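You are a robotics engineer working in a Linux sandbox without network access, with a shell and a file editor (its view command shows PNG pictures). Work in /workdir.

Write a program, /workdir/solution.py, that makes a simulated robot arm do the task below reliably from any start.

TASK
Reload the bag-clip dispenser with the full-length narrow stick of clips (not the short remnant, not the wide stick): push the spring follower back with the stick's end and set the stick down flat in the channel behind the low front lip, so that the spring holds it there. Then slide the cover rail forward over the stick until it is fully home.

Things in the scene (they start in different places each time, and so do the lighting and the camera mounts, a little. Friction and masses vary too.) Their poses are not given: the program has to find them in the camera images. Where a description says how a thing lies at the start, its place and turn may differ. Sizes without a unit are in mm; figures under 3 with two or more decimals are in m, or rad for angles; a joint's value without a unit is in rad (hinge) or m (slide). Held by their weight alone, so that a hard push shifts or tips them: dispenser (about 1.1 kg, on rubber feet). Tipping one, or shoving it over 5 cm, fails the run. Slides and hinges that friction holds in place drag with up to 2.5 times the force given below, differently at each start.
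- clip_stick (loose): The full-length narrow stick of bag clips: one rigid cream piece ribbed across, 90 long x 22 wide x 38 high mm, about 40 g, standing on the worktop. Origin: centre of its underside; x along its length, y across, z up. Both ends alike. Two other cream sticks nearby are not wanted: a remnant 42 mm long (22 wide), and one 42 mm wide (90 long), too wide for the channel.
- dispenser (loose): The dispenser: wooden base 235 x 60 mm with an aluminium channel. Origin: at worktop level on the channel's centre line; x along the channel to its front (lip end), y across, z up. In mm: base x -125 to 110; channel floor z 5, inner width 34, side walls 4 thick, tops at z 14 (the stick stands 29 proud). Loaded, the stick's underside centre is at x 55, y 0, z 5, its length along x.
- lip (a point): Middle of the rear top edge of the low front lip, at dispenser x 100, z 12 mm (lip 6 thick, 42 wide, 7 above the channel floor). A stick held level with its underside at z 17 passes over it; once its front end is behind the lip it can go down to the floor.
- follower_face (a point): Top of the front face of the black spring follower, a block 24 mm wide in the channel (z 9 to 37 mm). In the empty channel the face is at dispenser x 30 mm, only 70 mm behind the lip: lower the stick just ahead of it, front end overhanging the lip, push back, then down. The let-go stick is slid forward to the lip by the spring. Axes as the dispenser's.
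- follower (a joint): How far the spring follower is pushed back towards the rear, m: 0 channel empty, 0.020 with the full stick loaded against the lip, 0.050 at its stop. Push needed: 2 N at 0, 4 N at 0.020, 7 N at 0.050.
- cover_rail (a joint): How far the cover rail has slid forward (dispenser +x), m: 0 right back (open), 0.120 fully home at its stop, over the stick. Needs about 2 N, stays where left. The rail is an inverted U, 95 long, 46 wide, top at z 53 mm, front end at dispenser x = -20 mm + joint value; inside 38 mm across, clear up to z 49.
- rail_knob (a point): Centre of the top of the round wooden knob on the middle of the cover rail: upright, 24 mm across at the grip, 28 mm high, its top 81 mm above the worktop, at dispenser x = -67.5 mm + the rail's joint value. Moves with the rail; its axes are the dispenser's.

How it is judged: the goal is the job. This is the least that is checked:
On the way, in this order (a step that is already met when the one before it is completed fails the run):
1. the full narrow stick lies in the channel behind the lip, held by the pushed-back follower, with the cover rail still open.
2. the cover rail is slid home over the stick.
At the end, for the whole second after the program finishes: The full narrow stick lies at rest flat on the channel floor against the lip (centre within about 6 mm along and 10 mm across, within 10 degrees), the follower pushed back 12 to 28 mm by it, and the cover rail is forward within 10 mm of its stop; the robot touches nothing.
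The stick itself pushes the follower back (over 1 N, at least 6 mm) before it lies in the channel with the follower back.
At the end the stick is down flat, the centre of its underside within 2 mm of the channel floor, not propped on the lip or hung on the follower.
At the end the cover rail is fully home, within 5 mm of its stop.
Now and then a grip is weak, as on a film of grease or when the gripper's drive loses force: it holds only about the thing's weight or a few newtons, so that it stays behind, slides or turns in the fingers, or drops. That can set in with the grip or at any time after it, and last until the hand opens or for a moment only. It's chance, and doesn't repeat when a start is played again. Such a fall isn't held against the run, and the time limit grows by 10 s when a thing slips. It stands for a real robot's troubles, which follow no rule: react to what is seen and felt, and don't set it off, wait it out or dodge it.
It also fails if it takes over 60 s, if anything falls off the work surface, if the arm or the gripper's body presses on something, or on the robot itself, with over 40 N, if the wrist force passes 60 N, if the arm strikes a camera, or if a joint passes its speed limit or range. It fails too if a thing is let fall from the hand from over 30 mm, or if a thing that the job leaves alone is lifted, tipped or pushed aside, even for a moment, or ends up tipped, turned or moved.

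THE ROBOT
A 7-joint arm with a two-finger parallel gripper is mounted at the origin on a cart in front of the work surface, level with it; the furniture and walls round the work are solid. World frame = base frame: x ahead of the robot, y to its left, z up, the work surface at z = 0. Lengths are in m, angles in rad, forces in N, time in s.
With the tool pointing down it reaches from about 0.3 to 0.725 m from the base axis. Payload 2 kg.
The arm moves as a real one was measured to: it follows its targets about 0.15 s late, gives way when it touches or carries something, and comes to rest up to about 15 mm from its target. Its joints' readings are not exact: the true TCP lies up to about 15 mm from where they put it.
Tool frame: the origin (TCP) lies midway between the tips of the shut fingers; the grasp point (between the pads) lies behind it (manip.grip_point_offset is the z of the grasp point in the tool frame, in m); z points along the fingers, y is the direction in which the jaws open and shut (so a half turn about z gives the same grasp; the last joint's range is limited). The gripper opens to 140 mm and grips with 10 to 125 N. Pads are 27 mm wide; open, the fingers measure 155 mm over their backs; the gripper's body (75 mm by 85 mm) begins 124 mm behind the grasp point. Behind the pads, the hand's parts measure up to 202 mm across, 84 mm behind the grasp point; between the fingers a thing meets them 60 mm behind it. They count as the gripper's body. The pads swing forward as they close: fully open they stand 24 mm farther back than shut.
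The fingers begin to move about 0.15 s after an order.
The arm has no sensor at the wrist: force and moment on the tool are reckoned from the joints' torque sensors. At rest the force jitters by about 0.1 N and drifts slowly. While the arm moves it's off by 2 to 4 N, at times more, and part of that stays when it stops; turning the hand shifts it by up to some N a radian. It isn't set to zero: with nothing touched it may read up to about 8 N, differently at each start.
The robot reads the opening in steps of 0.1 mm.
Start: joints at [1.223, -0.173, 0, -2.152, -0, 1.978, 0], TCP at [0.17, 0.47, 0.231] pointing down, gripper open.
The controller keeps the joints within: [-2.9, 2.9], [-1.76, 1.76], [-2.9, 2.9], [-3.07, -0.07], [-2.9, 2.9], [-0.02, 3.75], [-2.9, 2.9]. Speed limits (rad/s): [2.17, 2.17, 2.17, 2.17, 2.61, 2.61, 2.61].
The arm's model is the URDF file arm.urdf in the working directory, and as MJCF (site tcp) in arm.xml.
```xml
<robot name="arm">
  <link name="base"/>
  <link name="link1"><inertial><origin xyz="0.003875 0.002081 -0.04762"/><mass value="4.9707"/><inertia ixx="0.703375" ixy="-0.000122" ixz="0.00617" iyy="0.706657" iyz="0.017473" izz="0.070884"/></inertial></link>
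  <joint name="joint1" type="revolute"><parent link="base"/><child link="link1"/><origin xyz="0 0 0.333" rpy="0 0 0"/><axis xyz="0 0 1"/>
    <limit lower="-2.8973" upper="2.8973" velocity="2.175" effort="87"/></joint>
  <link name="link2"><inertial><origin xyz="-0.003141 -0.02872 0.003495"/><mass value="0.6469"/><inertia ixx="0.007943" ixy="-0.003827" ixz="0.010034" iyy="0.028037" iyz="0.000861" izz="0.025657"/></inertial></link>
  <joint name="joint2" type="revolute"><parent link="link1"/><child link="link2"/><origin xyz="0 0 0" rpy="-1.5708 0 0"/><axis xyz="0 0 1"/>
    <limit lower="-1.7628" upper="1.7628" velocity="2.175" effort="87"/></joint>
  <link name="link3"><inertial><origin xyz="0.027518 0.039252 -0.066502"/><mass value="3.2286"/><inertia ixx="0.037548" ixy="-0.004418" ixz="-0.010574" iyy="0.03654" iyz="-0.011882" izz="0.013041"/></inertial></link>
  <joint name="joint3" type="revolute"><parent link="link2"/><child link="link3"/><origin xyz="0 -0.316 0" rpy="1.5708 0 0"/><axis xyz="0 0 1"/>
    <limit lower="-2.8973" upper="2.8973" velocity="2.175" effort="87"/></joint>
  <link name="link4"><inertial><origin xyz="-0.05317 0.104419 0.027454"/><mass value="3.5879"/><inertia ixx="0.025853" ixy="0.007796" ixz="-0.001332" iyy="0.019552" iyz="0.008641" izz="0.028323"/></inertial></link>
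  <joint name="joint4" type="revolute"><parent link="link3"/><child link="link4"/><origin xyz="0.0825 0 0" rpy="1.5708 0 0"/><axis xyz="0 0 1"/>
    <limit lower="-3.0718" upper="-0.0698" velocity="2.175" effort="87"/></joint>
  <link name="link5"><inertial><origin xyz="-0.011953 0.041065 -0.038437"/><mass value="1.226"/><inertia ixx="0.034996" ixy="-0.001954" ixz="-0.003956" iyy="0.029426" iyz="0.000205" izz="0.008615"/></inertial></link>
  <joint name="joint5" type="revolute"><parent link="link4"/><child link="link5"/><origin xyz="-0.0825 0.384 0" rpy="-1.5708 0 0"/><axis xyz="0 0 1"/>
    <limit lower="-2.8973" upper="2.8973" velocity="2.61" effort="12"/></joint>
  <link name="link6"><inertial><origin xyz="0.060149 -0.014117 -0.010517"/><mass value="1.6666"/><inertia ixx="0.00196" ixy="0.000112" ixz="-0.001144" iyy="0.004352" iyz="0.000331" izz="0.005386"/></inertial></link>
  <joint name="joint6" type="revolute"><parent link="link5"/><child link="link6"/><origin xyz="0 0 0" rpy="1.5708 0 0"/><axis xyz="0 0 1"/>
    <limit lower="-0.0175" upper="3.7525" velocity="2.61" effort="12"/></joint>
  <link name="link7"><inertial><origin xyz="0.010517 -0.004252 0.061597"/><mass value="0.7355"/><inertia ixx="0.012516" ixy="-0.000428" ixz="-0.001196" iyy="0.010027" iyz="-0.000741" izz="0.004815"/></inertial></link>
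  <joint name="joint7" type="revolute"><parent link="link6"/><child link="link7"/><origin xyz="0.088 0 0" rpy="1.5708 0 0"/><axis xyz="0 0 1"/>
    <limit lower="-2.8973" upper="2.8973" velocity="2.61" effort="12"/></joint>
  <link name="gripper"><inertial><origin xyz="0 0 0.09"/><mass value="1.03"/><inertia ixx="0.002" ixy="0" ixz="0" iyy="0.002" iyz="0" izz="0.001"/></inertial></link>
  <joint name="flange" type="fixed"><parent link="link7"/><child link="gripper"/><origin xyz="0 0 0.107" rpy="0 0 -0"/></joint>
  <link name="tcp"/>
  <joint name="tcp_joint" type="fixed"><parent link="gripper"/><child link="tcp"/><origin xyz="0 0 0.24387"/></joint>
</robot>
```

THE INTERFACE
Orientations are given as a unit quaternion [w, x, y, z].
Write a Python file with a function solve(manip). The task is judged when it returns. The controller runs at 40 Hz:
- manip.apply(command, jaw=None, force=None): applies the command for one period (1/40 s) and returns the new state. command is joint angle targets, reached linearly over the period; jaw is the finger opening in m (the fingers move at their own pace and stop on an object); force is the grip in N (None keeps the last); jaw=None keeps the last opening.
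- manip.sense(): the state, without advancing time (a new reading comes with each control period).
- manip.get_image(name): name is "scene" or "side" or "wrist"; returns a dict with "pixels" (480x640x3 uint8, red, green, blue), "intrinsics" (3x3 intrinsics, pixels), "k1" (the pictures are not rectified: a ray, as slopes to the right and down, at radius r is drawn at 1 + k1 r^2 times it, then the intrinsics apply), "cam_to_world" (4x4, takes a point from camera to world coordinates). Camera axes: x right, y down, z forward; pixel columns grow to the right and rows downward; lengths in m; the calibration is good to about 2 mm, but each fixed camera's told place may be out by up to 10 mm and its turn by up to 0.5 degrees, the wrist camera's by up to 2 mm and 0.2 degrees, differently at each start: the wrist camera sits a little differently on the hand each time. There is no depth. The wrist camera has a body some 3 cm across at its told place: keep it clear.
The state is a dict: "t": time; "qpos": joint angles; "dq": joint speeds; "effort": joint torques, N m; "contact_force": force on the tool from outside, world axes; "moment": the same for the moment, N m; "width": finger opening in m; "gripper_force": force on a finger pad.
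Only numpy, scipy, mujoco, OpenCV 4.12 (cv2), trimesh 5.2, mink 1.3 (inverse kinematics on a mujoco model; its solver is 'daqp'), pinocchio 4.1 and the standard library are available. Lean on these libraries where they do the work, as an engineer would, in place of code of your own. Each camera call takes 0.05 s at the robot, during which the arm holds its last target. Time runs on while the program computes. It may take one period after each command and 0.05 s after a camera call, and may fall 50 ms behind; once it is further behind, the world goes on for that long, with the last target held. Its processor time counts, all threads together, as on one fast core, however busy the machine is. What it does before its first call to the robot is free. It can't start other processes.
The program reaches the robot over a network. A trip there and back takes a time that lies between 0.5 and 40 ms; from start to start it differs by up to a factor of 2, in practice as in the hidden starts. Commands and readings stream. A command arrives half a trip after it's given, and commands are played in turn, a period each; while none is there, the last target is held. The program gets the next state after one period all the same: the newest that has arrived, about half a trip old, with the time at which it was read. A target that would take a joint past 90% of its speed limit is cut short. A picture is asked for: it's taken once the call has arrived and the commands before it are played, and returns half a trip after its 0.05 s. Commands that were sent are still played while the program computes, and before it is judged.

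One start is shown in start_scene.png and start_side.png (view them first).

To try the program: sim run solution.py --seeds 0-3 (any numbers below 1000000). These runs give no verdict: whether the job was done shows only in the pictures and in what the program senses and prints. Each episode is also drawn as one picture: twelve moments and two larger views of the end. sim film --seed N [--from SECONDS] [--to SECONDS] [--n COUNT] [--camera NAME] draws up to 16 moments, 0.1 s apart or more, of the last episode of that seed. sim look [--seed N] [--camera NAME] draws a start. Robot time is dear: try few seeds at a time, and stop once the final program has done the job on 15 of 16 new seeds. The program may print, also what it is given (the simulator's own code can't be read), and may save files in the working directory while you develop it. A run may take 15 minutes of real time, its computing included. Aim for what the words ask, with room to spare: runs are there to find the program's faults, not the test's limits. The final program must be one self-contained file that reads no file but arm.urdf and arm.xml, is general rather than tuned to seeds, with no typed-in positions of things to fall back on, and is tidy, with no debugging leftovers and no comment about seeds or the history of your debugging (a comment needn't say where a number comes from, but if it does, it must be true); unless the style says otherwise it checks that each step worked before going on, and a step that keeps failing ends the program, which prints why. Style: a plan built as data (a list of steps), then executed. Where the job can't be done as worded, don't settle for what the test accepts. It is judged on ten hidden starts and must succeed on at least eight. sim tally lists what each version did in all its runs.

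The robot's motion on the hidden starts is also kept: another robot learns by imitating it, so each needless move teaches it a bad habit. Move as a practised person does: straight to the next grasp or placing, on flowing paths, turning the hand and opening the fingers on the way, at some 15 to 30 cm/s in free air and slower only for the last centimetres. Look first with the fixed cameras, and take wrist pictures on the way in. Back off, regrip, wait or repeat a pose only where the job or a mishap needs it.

View /workdir/start_scene.png

View /workdir/start_side.png

```bash
cd /workdir; ls -la; cat arm.xml; sim --help; sim run --help; sim film --help; sim look --help; nproc
```

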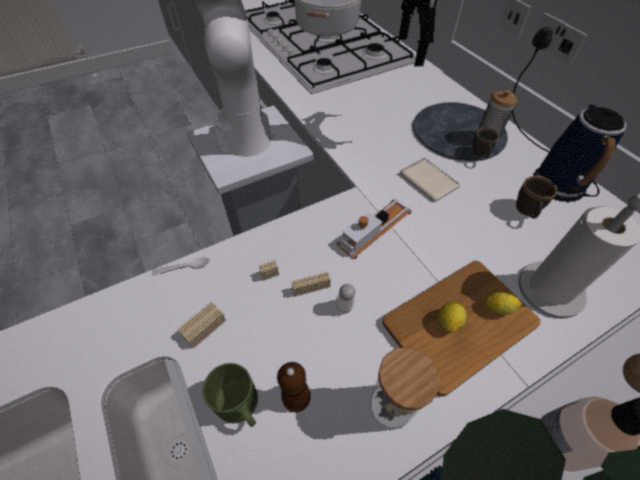

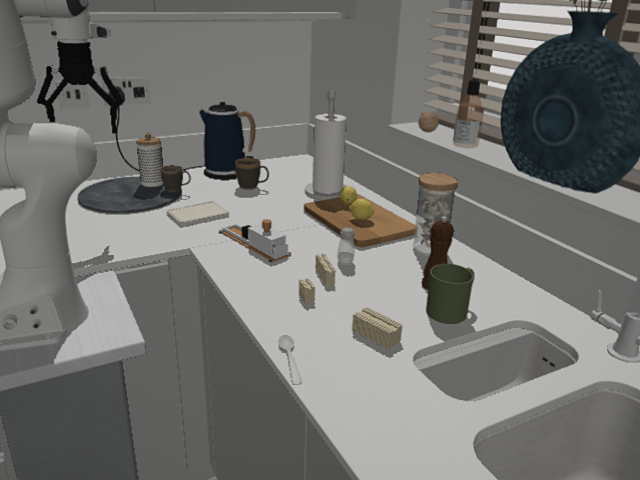

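```text
total 836
drwxr-xr-x  3 agent agent   4096 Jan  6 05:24 .
drwxr-xr-x 23 root  root    4096 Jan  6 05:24 ..
-rw-r--r--  1 agent agent   3564 Jan  1  1970 arm.urdf
-rw-r--r--  1 agent agent   2537 Jan  1  1970 arm.xml
drwxr-xr-x  2 agent agent   4096 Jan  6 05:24 pics
-rw-r--r--  1 agent agent 479696 Jan  1  1970 start_scene.png
-rw-r--r--  1 agent agent 351425 Jan  1  1970 start_side.png
<mujoco model="arm">
  <compiler angle="radian" eulerseq="XYZ"/>
  <worldbody>
    <body name="link1" pos="0 0 0.333" euler="0 0 0">
      <joint name="joint1" axis="0 0 1" range="-2.8973 2.8973" armature="0.135"/>
      <inertial pos="0.003875 0.002081 -0.04762" mass="4.9707" fullinertia="0.703375 0.706657 0.070884 -0.000122 0.00617 0.017473"/>
      <body name="link2" pos="0 0 0" euler="-1.5708 0 0">
        <joint name="joint2" axis="0 0 1" range="-1.7628 1.7628" armature="0.271"/>
        <inertial pos="-0.003141 -0.02872 0.003495" mass="0.6469" fullinertia="0.007943 0.028037 0.025657 -0.003827 0.010034 0.000861"/>
        <body name="link3" pos="0 -0.316 0" euler="1.5708 0 0">
          <joint name="joint3" axis="0 0 1" range="-2.8973 2.8973" armature="0.0984"/>
          <inertial pos="0.027518 0.039252 -0.066502" mass="3.2286" fullinertia="0.037548 0.03654 0.013041 -0.004418 -0.010574 -0.011882"/>
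          <body name="link4" pos="0.0825 0 0" euler="1.5708 0 0">
            <joint name="joint4" axis="0 0 1" range="-3.0718 -0.0698" armature="0.0771"/>
            <inertial pos="-0.05317 0.104419 0.027454" mass="3.5879" fullinertia="0.025853 0.019552 0.028323 0.007796 -0.001332 0.008641"/>
            <body name="link5" pos="-0.0825 0.384 0" euler="-1.5708 0 0">
              <joint name="joint5" axis="0 0 1" range="-2.8973 2.8973" armature="0.0378"/>
              <inertial pos="-0.011953 0.041065 -0.038437" mass="1.226" fullinertia="0.034996 0.029426 0.008615 -0.001954 -0.003956 0.000205"/>
              <body name="link6" pos="0 0 0" euler="1.5708 0 0">
                <joint name="joint6" axis="0 0 1" range="-0.0175 3.7525" armature="0.0402"/>
                <inertial pos="0.060149 -0.014117 -0.010517" mass="1.6666" fullinertia="0.00196 0.004352 0.005386 0.000112 -0.001144 0.000331"/>
                <body name="link7" pos="0.088 0 0" euler="1.5708 0 0">
                  <joint name="joint7" axis="0 0 1" range="-2.8973 2.8973" armature="0.0228"/>
                  <inertial pos="0.010517 -0.004252 0.061597" mass="0.7355" fullinertia="0.012516 0.010027 0.004815 -0.000428 -0.001196 -0.000741"/>
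                  <body name="gripper" pos="0 0 0.107" euler="0 0 -0">
                    <inertial pos="0 0 0.090" mass="1.03" diaginertia="0.002 0.002 0.001"/>
                    <site name="tcp" pos="0 0 0.24387"/>
                  </body>
                </body>
              </body>
            </body>
          </body>
        </body>
      </body>
    </body>
  </worldbody>
</mujoco>usage: sim [-h] {run,look,film,tally} ...

positional arguments:
  {run,look,film,tally}

options:
  -h, --help            show this help message and exit
usage: sim run [-h] [--seeds SEEDS] [--film] program

positional arguments:
  program

options:
  -h, --help     show this help message and exit
  --seeds SEEDS
  --film
usage: sim film [-h] [--seed SEED] [--from START] [--to STOP] [--n N]
                [--camera CAMERA]

options:
  -h, --help       show this help message and exit
  --seed SEED
  --from START
  --to STOP
  --n N
  --camera CAMERA
usage: sim look [-h] [--seed SEED] [--camera CAMERA]

options:
  -h, --help       show this help message and exit
  --seed SEED
  --camera CAMERA
4
```

```bash
cd /workdir; for s in 0 1 2 3; do sim look --seed $s; done; sim look --seed 0 --camera wrist; ls -la pics; sim tally; python -c "import sys;print(sys.version)"; pip list 2>/dev/null
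```

```text
picture: /workdir/pics/look_1.png
picture: /workdir/pics/look_2.png
picture: /workdir/pics/look_3.png
picture: /workdir/pics/look_4.png
picture: /workdir/pics/look_5.png
total 2388
drwxr-xr-x 2 agent agent   4096 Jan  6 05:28 .
drwxr-xr-x 3 agent agent   4096 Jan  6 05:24 ..
-rw-r--r-- 1 agent agent 467501 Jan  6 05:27 look_1.png
-rw-r--r-- 1 agent agent 474272 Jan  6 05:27 look_2.png
-rw-r--r-- 1 agent agent 482775 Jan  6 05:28 look_3.png
-rw-r--r-- 1 agent agent 478585 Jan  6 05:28 look_4.png
-rw-r--r-- 1 agent agent 527262 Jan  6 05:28 look_5.png
no runs yet
3.13.15 (main, Aug  5 2026, 12:25:43) [GCC 15.3.0]
```

View /workdir/pics/look_1.png

View /workdir/pics/look_2.png

View /workdir/pics/look_3.png

View /workdir/pics/look_4.png

View /workdir/pics/look_5.png

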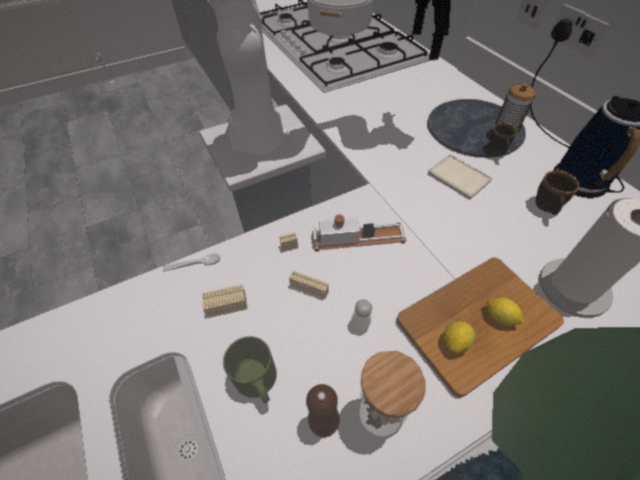

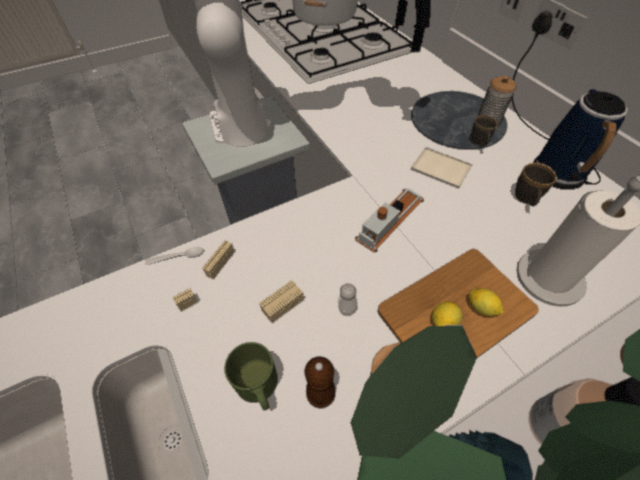

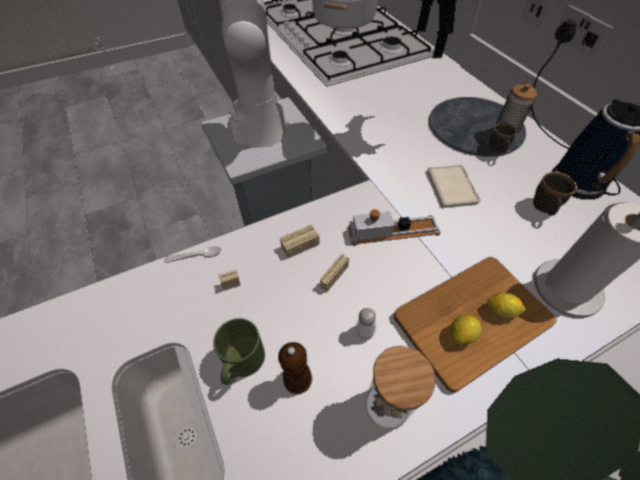

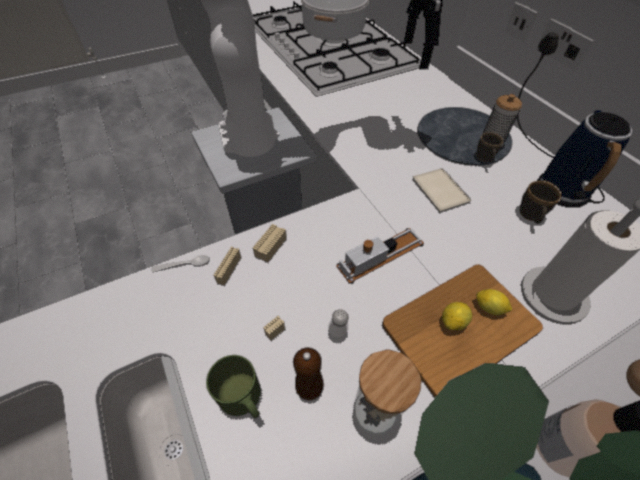

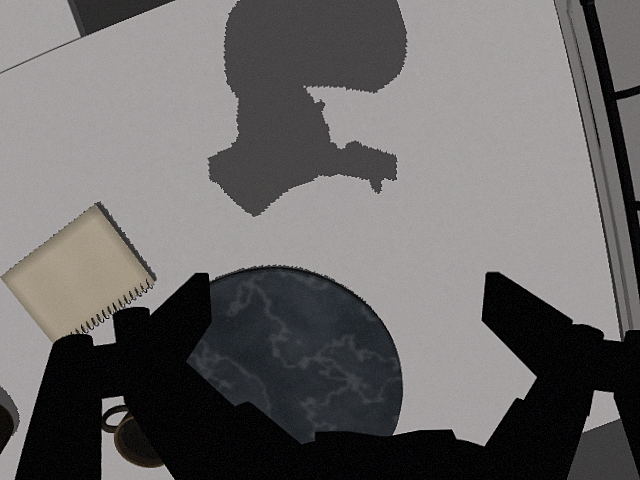

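```bash
cd /workdir; mkdir -p dev data; cat > dev/grab.py <<'E'
import numpy as np, pickle, time, os
def solve(manip):
    d={n:manip.get_image(n) for n in ("scene","side","wrist")}
    d['state']=manip.sense()
    print([a for a in dir(manip) if not a.startswith('_')], manip.grip_point_offset, os.getcwd())
    print(d['state'])
    for n in ("scene","side","wrist"):
        print(n,{k:v for k,v in d[n].items() if k!='pixels'})
    pickle.dump(d,open('/workdir/data/start_%d.pkl'%time.time_ns(),'wb'))
E
time sim run dev/grab.py --seeds 0-7 | cut -c1-400 | head -120; ls data
```

```text
seed 0: ran (1.57 s)
  peaks (forces smoothed over 0.04 s; joint_speed as a share of its limit): {'wrist_N': 0.04, 'joint_speed': 0.0}
  printed:
    ['Unreachable', 'apply', 'get_image', 'grip_point_offset', 'sense'] -0.0188 /workdir
    {'t': 0.25, 'qpos': array([ 1.22302107e+00, -1.71048192e-01, -1.54780405e-05, -2.15163442e+00,
            1.02614962e-05,  1.97850941e+00, -9.64664570e-06]), 'dq': array([ 0.00129478, -0.00042014,  0.00183389,  0.00114693, -0.00169198,
           -0.00111474, -0.00012131]), 'effort': array([  0.77173123, -27.71179589,   0.5416565 ,  24.88810873,
             1.05489447,   2.34169355,  -0.19420349]), 'contact_force': array([ 1.88011279,  1.28481126, -2.84647906]), 'moment': array([ 0.17217694, -0.45749821, -0.11024847]), 'gripper_force': 0.0, 'width': 0.14003900000000002}
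    scene {'intrinsics': array([[374.68057666,   0.        , 325.3551354 ],
           [  0.        , 374.68057666, 244.39370391],
           [  0.        ,   0.        ,   1.        ]]), 'k1': 0.0002262090049272143, 'cam_to_world': array([[ 0.4763593 ,  0.68907413, -0.54613062,  0.987368  ],
           [ 0.87916421, -0.3820015 ,  0.28485986, -0.28328267],
           [-0.01233316, -0.61583414, -0.78777929,  0.75326156],
           [ 0.        ,  0.        ,  0.        ,  1.        ]])}
    side {'intrinsics': array([[570.65704381,   0.        , 312.96205999],
           [  0.        , 570.65704381, 241.40197738],
           [  0.        ,   0.        ,   1.        ]]), 'k1': 0.017146479674841734, 'cam_to_world': array([[ 0.87470074, -0.2251712 ,  0.42918126, -0.02731201],
           [-0.4840372 , -0.36085444,  0.79717756, -1.08442859],
           [-0.02462946, -0.90503149, -0.42463088,  0.63263555],
           [ 0.        ,  0.        ,  0.        ,  1.        ]])}
    wrist {'intrinsics': array([[412.49653167,   0.        , 319.88148859],
           [  0.        , 412.49653167, 244.30171163],
           [  0.        ,   0.        ,   1.        ]]), 'k1': -0.07658050821994619, 'cam_to_world': array([[-9.40107625e-01,  3.33800162e-01,  6.91021346e-02,
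             1.60317252e-01],
           [ 3.40877617e-01,  9.20396861e-01,  1.91499525e-01,
             4.01491861e-01],
           [ 3.21184713e-04,  2.03585535e-01, -9.79057111e-01,
             4.55020523e-01],
           [ 0.00000000e+00,  0.00000000e+00,  0.00000000e+00,
             1.00000000e+00]])}
seed 1: ran (1.56 s)
  peaks (forces smoothed over 0.04 s; joint_speed as a share of its limit): {'wrist_N': 0.04, 'joint_speed': 0.0}
  printed:
    ['Unreachable', 'apply', 'get_image', 'grip_point_offset', 'sense'] -0.0188 /workdir
    {'t': 0.2417, 'qpos': array([ 1.22301132e+00, -1.71027174e-01, -1.83167421e-06, -2.15164955e+00,
           -1.88054358e-05,  1.97851111e+00, -1.08058859e-05]), 'dq': array([ 0.00060121, -0.00221295,  0.00083685,  0.00051835,  0.00132194,
            0.00260425,  0.0003344 ]), 'effort': array([  0.37530782, -26.39856527,   0.20807128,  25.42995576,
             0.62999425,   3.24632631,  -0.2074382 ]), 'contact_force': array([-0.67366544, -3.39681621, -0.78589741]), 'moment': array([-0.16086808,  0.05495066, -0.12922682]), 'gripper_force': 0.0, 'width': 0.14003900000000002}
    scene {'intrinsics': array([[374.68057666,   0.        , 325.3551354 ],
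           [  0.        , 374.68057666, 244.39370391],
           [  0.        ,   0.        ,   1.        ]]), 'k1': 0.0002262090049272143, 'cam_to_world': array([[ 0.48755039,  0.70573188, -0.51404001,  1.00526957],
           [ 0.8730849 , -0.39127757,  0.2909031 , -0.26372944],
           [ 0.00416727, -0.59063049, -0.80693138,  0.75209986],
           [ 0.        ,  0.        ,  0.        ,  1.        ]])}
    side {'intrinsics': array([[570.65704381,   0.        , 312.96205999],
           [  0.        , 570.65704381, 241.40197738],
           [  0.        ,   0.        ,   1.        ]]), 'k1': 0.017146479674841734, 'cam_to_world': array([[ 0.87997471, -0.22492544,  0.41839342, -0.00961811],
           [-0.47490595, -0.39722803,  0.78528608, -1.07985279],
           [-0.01043322, -0.88972942, -0.45636905,  0.65631881],
           [ 0.        ,  0.        ,  0.        ,  1.        ]])}
    wrist {'intrinsics': array([[412.49653167,   0.        , 319.88148859],
           [  0.        , 412.49653167, 244.30171163],
           [  0.        ,   0.        ,   1.        ]]), 'k1': -0.07658050821994619, 'cam_to_world': array([[-9.40107651e-01,  3.33800082e-01,  6.91021693e-02,
             1.60315458e-01],
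           [ 3.40877546e-01,  9.20396885e-01,  1.91499537e-01,
             4.01492783e-01],
           [ 3.21139647e-04,  2.03585557e-01, -9.79057106e-01,
             4.55021441e-01],
           [ 0.00000000e+00,  0.00000000e+00,  0.00000000e+00,
             1.00000000e+00]])}
seed 2: ran (1.57 s)
  peaks (forces smoothed over 0.04 s; joint_speed as a share of its limit): {'wrist_N': 0.04, 'joint_speed': 0.0}
  printed:
    ['Unreachable', 'apply', 'get_image', 'grip_point_offset', 'sense'] -0.0188 /workdir
    {'t': 0.25, 'qpos': array([ 1.22299308e+00, -1.71020603e-01, -2.00923256e-06, -2.15164132e+00,
            9.84517269e-06,  1.97850144e+00, -2.48921321e-05]), 'dq': array([-0.00304134, -0.00119159, -0.00033318, -0.00068383, -0.00108131,
            0.00059085, -0.00023339]), 'effort': array([  0.07780176, -27.82025483,  -0.06198981,  25.72879504,
             0.42745876,   2.90081522,  -0.09212477]), 'contact_force': array([-0.01919519, -0.36624435, -3.11814093]), 'moment': array([ 0.09036286,  0.22203981, -0.00128405]), 'gripper_force': 0.0, 'width': 0.14003900000000002}
    scene {'intrinsics': array([[374.68057666,   0.        , 325.3551354 ],
           [  0.        , 374.68057666, 244.39370391],
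           [  0.        ,   0.        ,   1.        ]]), 'k1': 0.0002262090049272143, 'cam_to_world': array([[ 0.45854148,  0.7186812 , -0.5227208 ,  0.98142126],
           [ 0.88859862, -0.36318679,  0.28015683, -0.28035972],
           [ 0.01149816, -0.59295251, -0.80515533,  0.75788785],
           [ 0.        ,  0.        ,  0.        ,  1.        ]])}
    side {'intrinsics': array([[570.65704381,   0.        , 312.96205999],
           [  0.        , 570.65704381, 241.40197738],
           [  0.        ,   0.        ,   1.        ]]), 'k1': 0.017146479674841734, 'cam_to_world': array([[ 0.88270207, -0.20920732,  0.42079609, -0.00343243],
           [-0.4696615 , -0.36230359,  0.80508024, -1.08244125],
           [-0.01597275, -0.90827771, -0.41806275,  0.65211336],
           [ 0.        ,  0.        ,  0.        ,  1.        ]])}
    wrist {'intrinsics': array([[412.49653167,   0.        , 319.88148859],
           [  0.        , 412.49653167, 244.30171163],
           [  0.        ,   0.        ,   1.        ]]), 'k1': -0.07658050821994619, 'cam_to_world': array([[-9.40107625e-01,  3.33800162e-01,  6.91021346e-02,
             1.60312997e-01],
           [ 3.40877617e-01,  9.20396861e-01,  1.91499525e-01,
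             4.01493955e-01],
           [ 3.21184713e-04,  2.03585535e-01, -9.79057111e-01,
             4.55022660e-01],
           [ 0.00000000e+00,  0.00000000e+00,  0.00000000e+00,
             1.00000000e+00]])}
seed 3: ran (1.54 s)
  peaks (forces smoothed over 0.04 s; joint_speed as a share of its limit): {'wrist_N': 0.04, 'joint_speed': 0.0}
  printed:
    ['Unreachable', 'apply', 'get_image', 'grip_point_offset', 'sense'] -0.0188 /workdir
    {'t': 0.225, 'qpos': array([ 1.22299521e+00, -1.70993288e-01, -1.65820457e-05, -2.15167005e+00,
            3.43890625e-06,  1.97850040e+00,  2.45621191e-05]), 'dq': array([-6.95758077e-04, -6.58421087e-04, -4.96428208e-05, -1.18000435e-04,
            3.55494880e-04, -2.13875259e-03,  2.20833451e-03]), 'effort': array([ 2.20287297e-01, -2.50910004e+01, -1.08682973e-02,  2.26166131e+01,
            7.10325745e-01,  2.06741317e+00, -8.51553382e-02]), 'contact_force': array([0.76084334, 0.96097901, 2.26165717]), 'moment': array([ 0.15262066, -0.10213383, -0.01348254]), 'gripper_force': 0.0, 'width': 0.14003900000000002}
    scene {'intrinsics': array([[374.68057666,   0.        , 325.3551354 ],
           [  0.        , 374.68057666, 244.39370391],
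           [  0.        ,   0.        ,   1.        ]]), 'k1': 0.0002262090049272143, 'cam_to_world': array([[ 0.46833584,  0.70650376, -0.53057891,  0.99227577],
           [ 0.88346721, -0.36620806,  0.29219403, -0.26778021],
           [ 0.0121339 , -0.605594  , -0.79568126,  0.76244142],
           [ 0.        ,  0.        ,  0.        ,  1.        ]])}
    side {'intrinsics': array([[570.65704381,   0.        , 312.96205999],
           [  0.        , 570.65704381, 241.40197738],
           [  0.        ,   0.        ,   1.        ]]), 'k1': 0.017146479674841734, 'cam_to_world': array([[ 0.88450965, -0.17993607,  0.43042502, -0.02778733],
           [-0.46554193, -0.40020606,  0.78937052, -1.08311189],
           [ 0.03022247, -0.89858673, -0.43775391,  0.64950844],
           [ 0.        ,  0.        ,  0.        ,  1.        ]])}
    wrist {'intrinsics': array([[412.49653167,   0.        , 319.88148859],
           [  0.        , 412.49653167, 244.30171163],
           [  0.        ,   0.        ,   1.        ]]), 'k1': -0.07658050821994619, 'cam_to_world': array([[-9.40107712e-01,  3.33799913e-01,  6.91021562e-02,
             1.60316048e-01],
           [ 3.40877378e-01,  9.20397018e-01,  1.91499195e-01,
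             4.01493021e-01],
           [ 3.20996032e-04,  2.03585231e-01, -9.79057174e-01,
             4.55020977e-01],
           [ 0.00000000e+00,  0.00000000e+00,  0.00000000e+00,
             1.00000000e+00]])}
start_1799213311732293324.pkl
start_1799213312098001925.pkl
start_1799213312240339036.pkl
start_1799213312714241623.pkl
start_1799213321731513246.pkl
start_1799213322547628331.pkl
start_1799213323051370921.pkl
start_1799213323116830069.pkl

real	0m18.844s
user	0m0.021s
sys	0m0.014s
```

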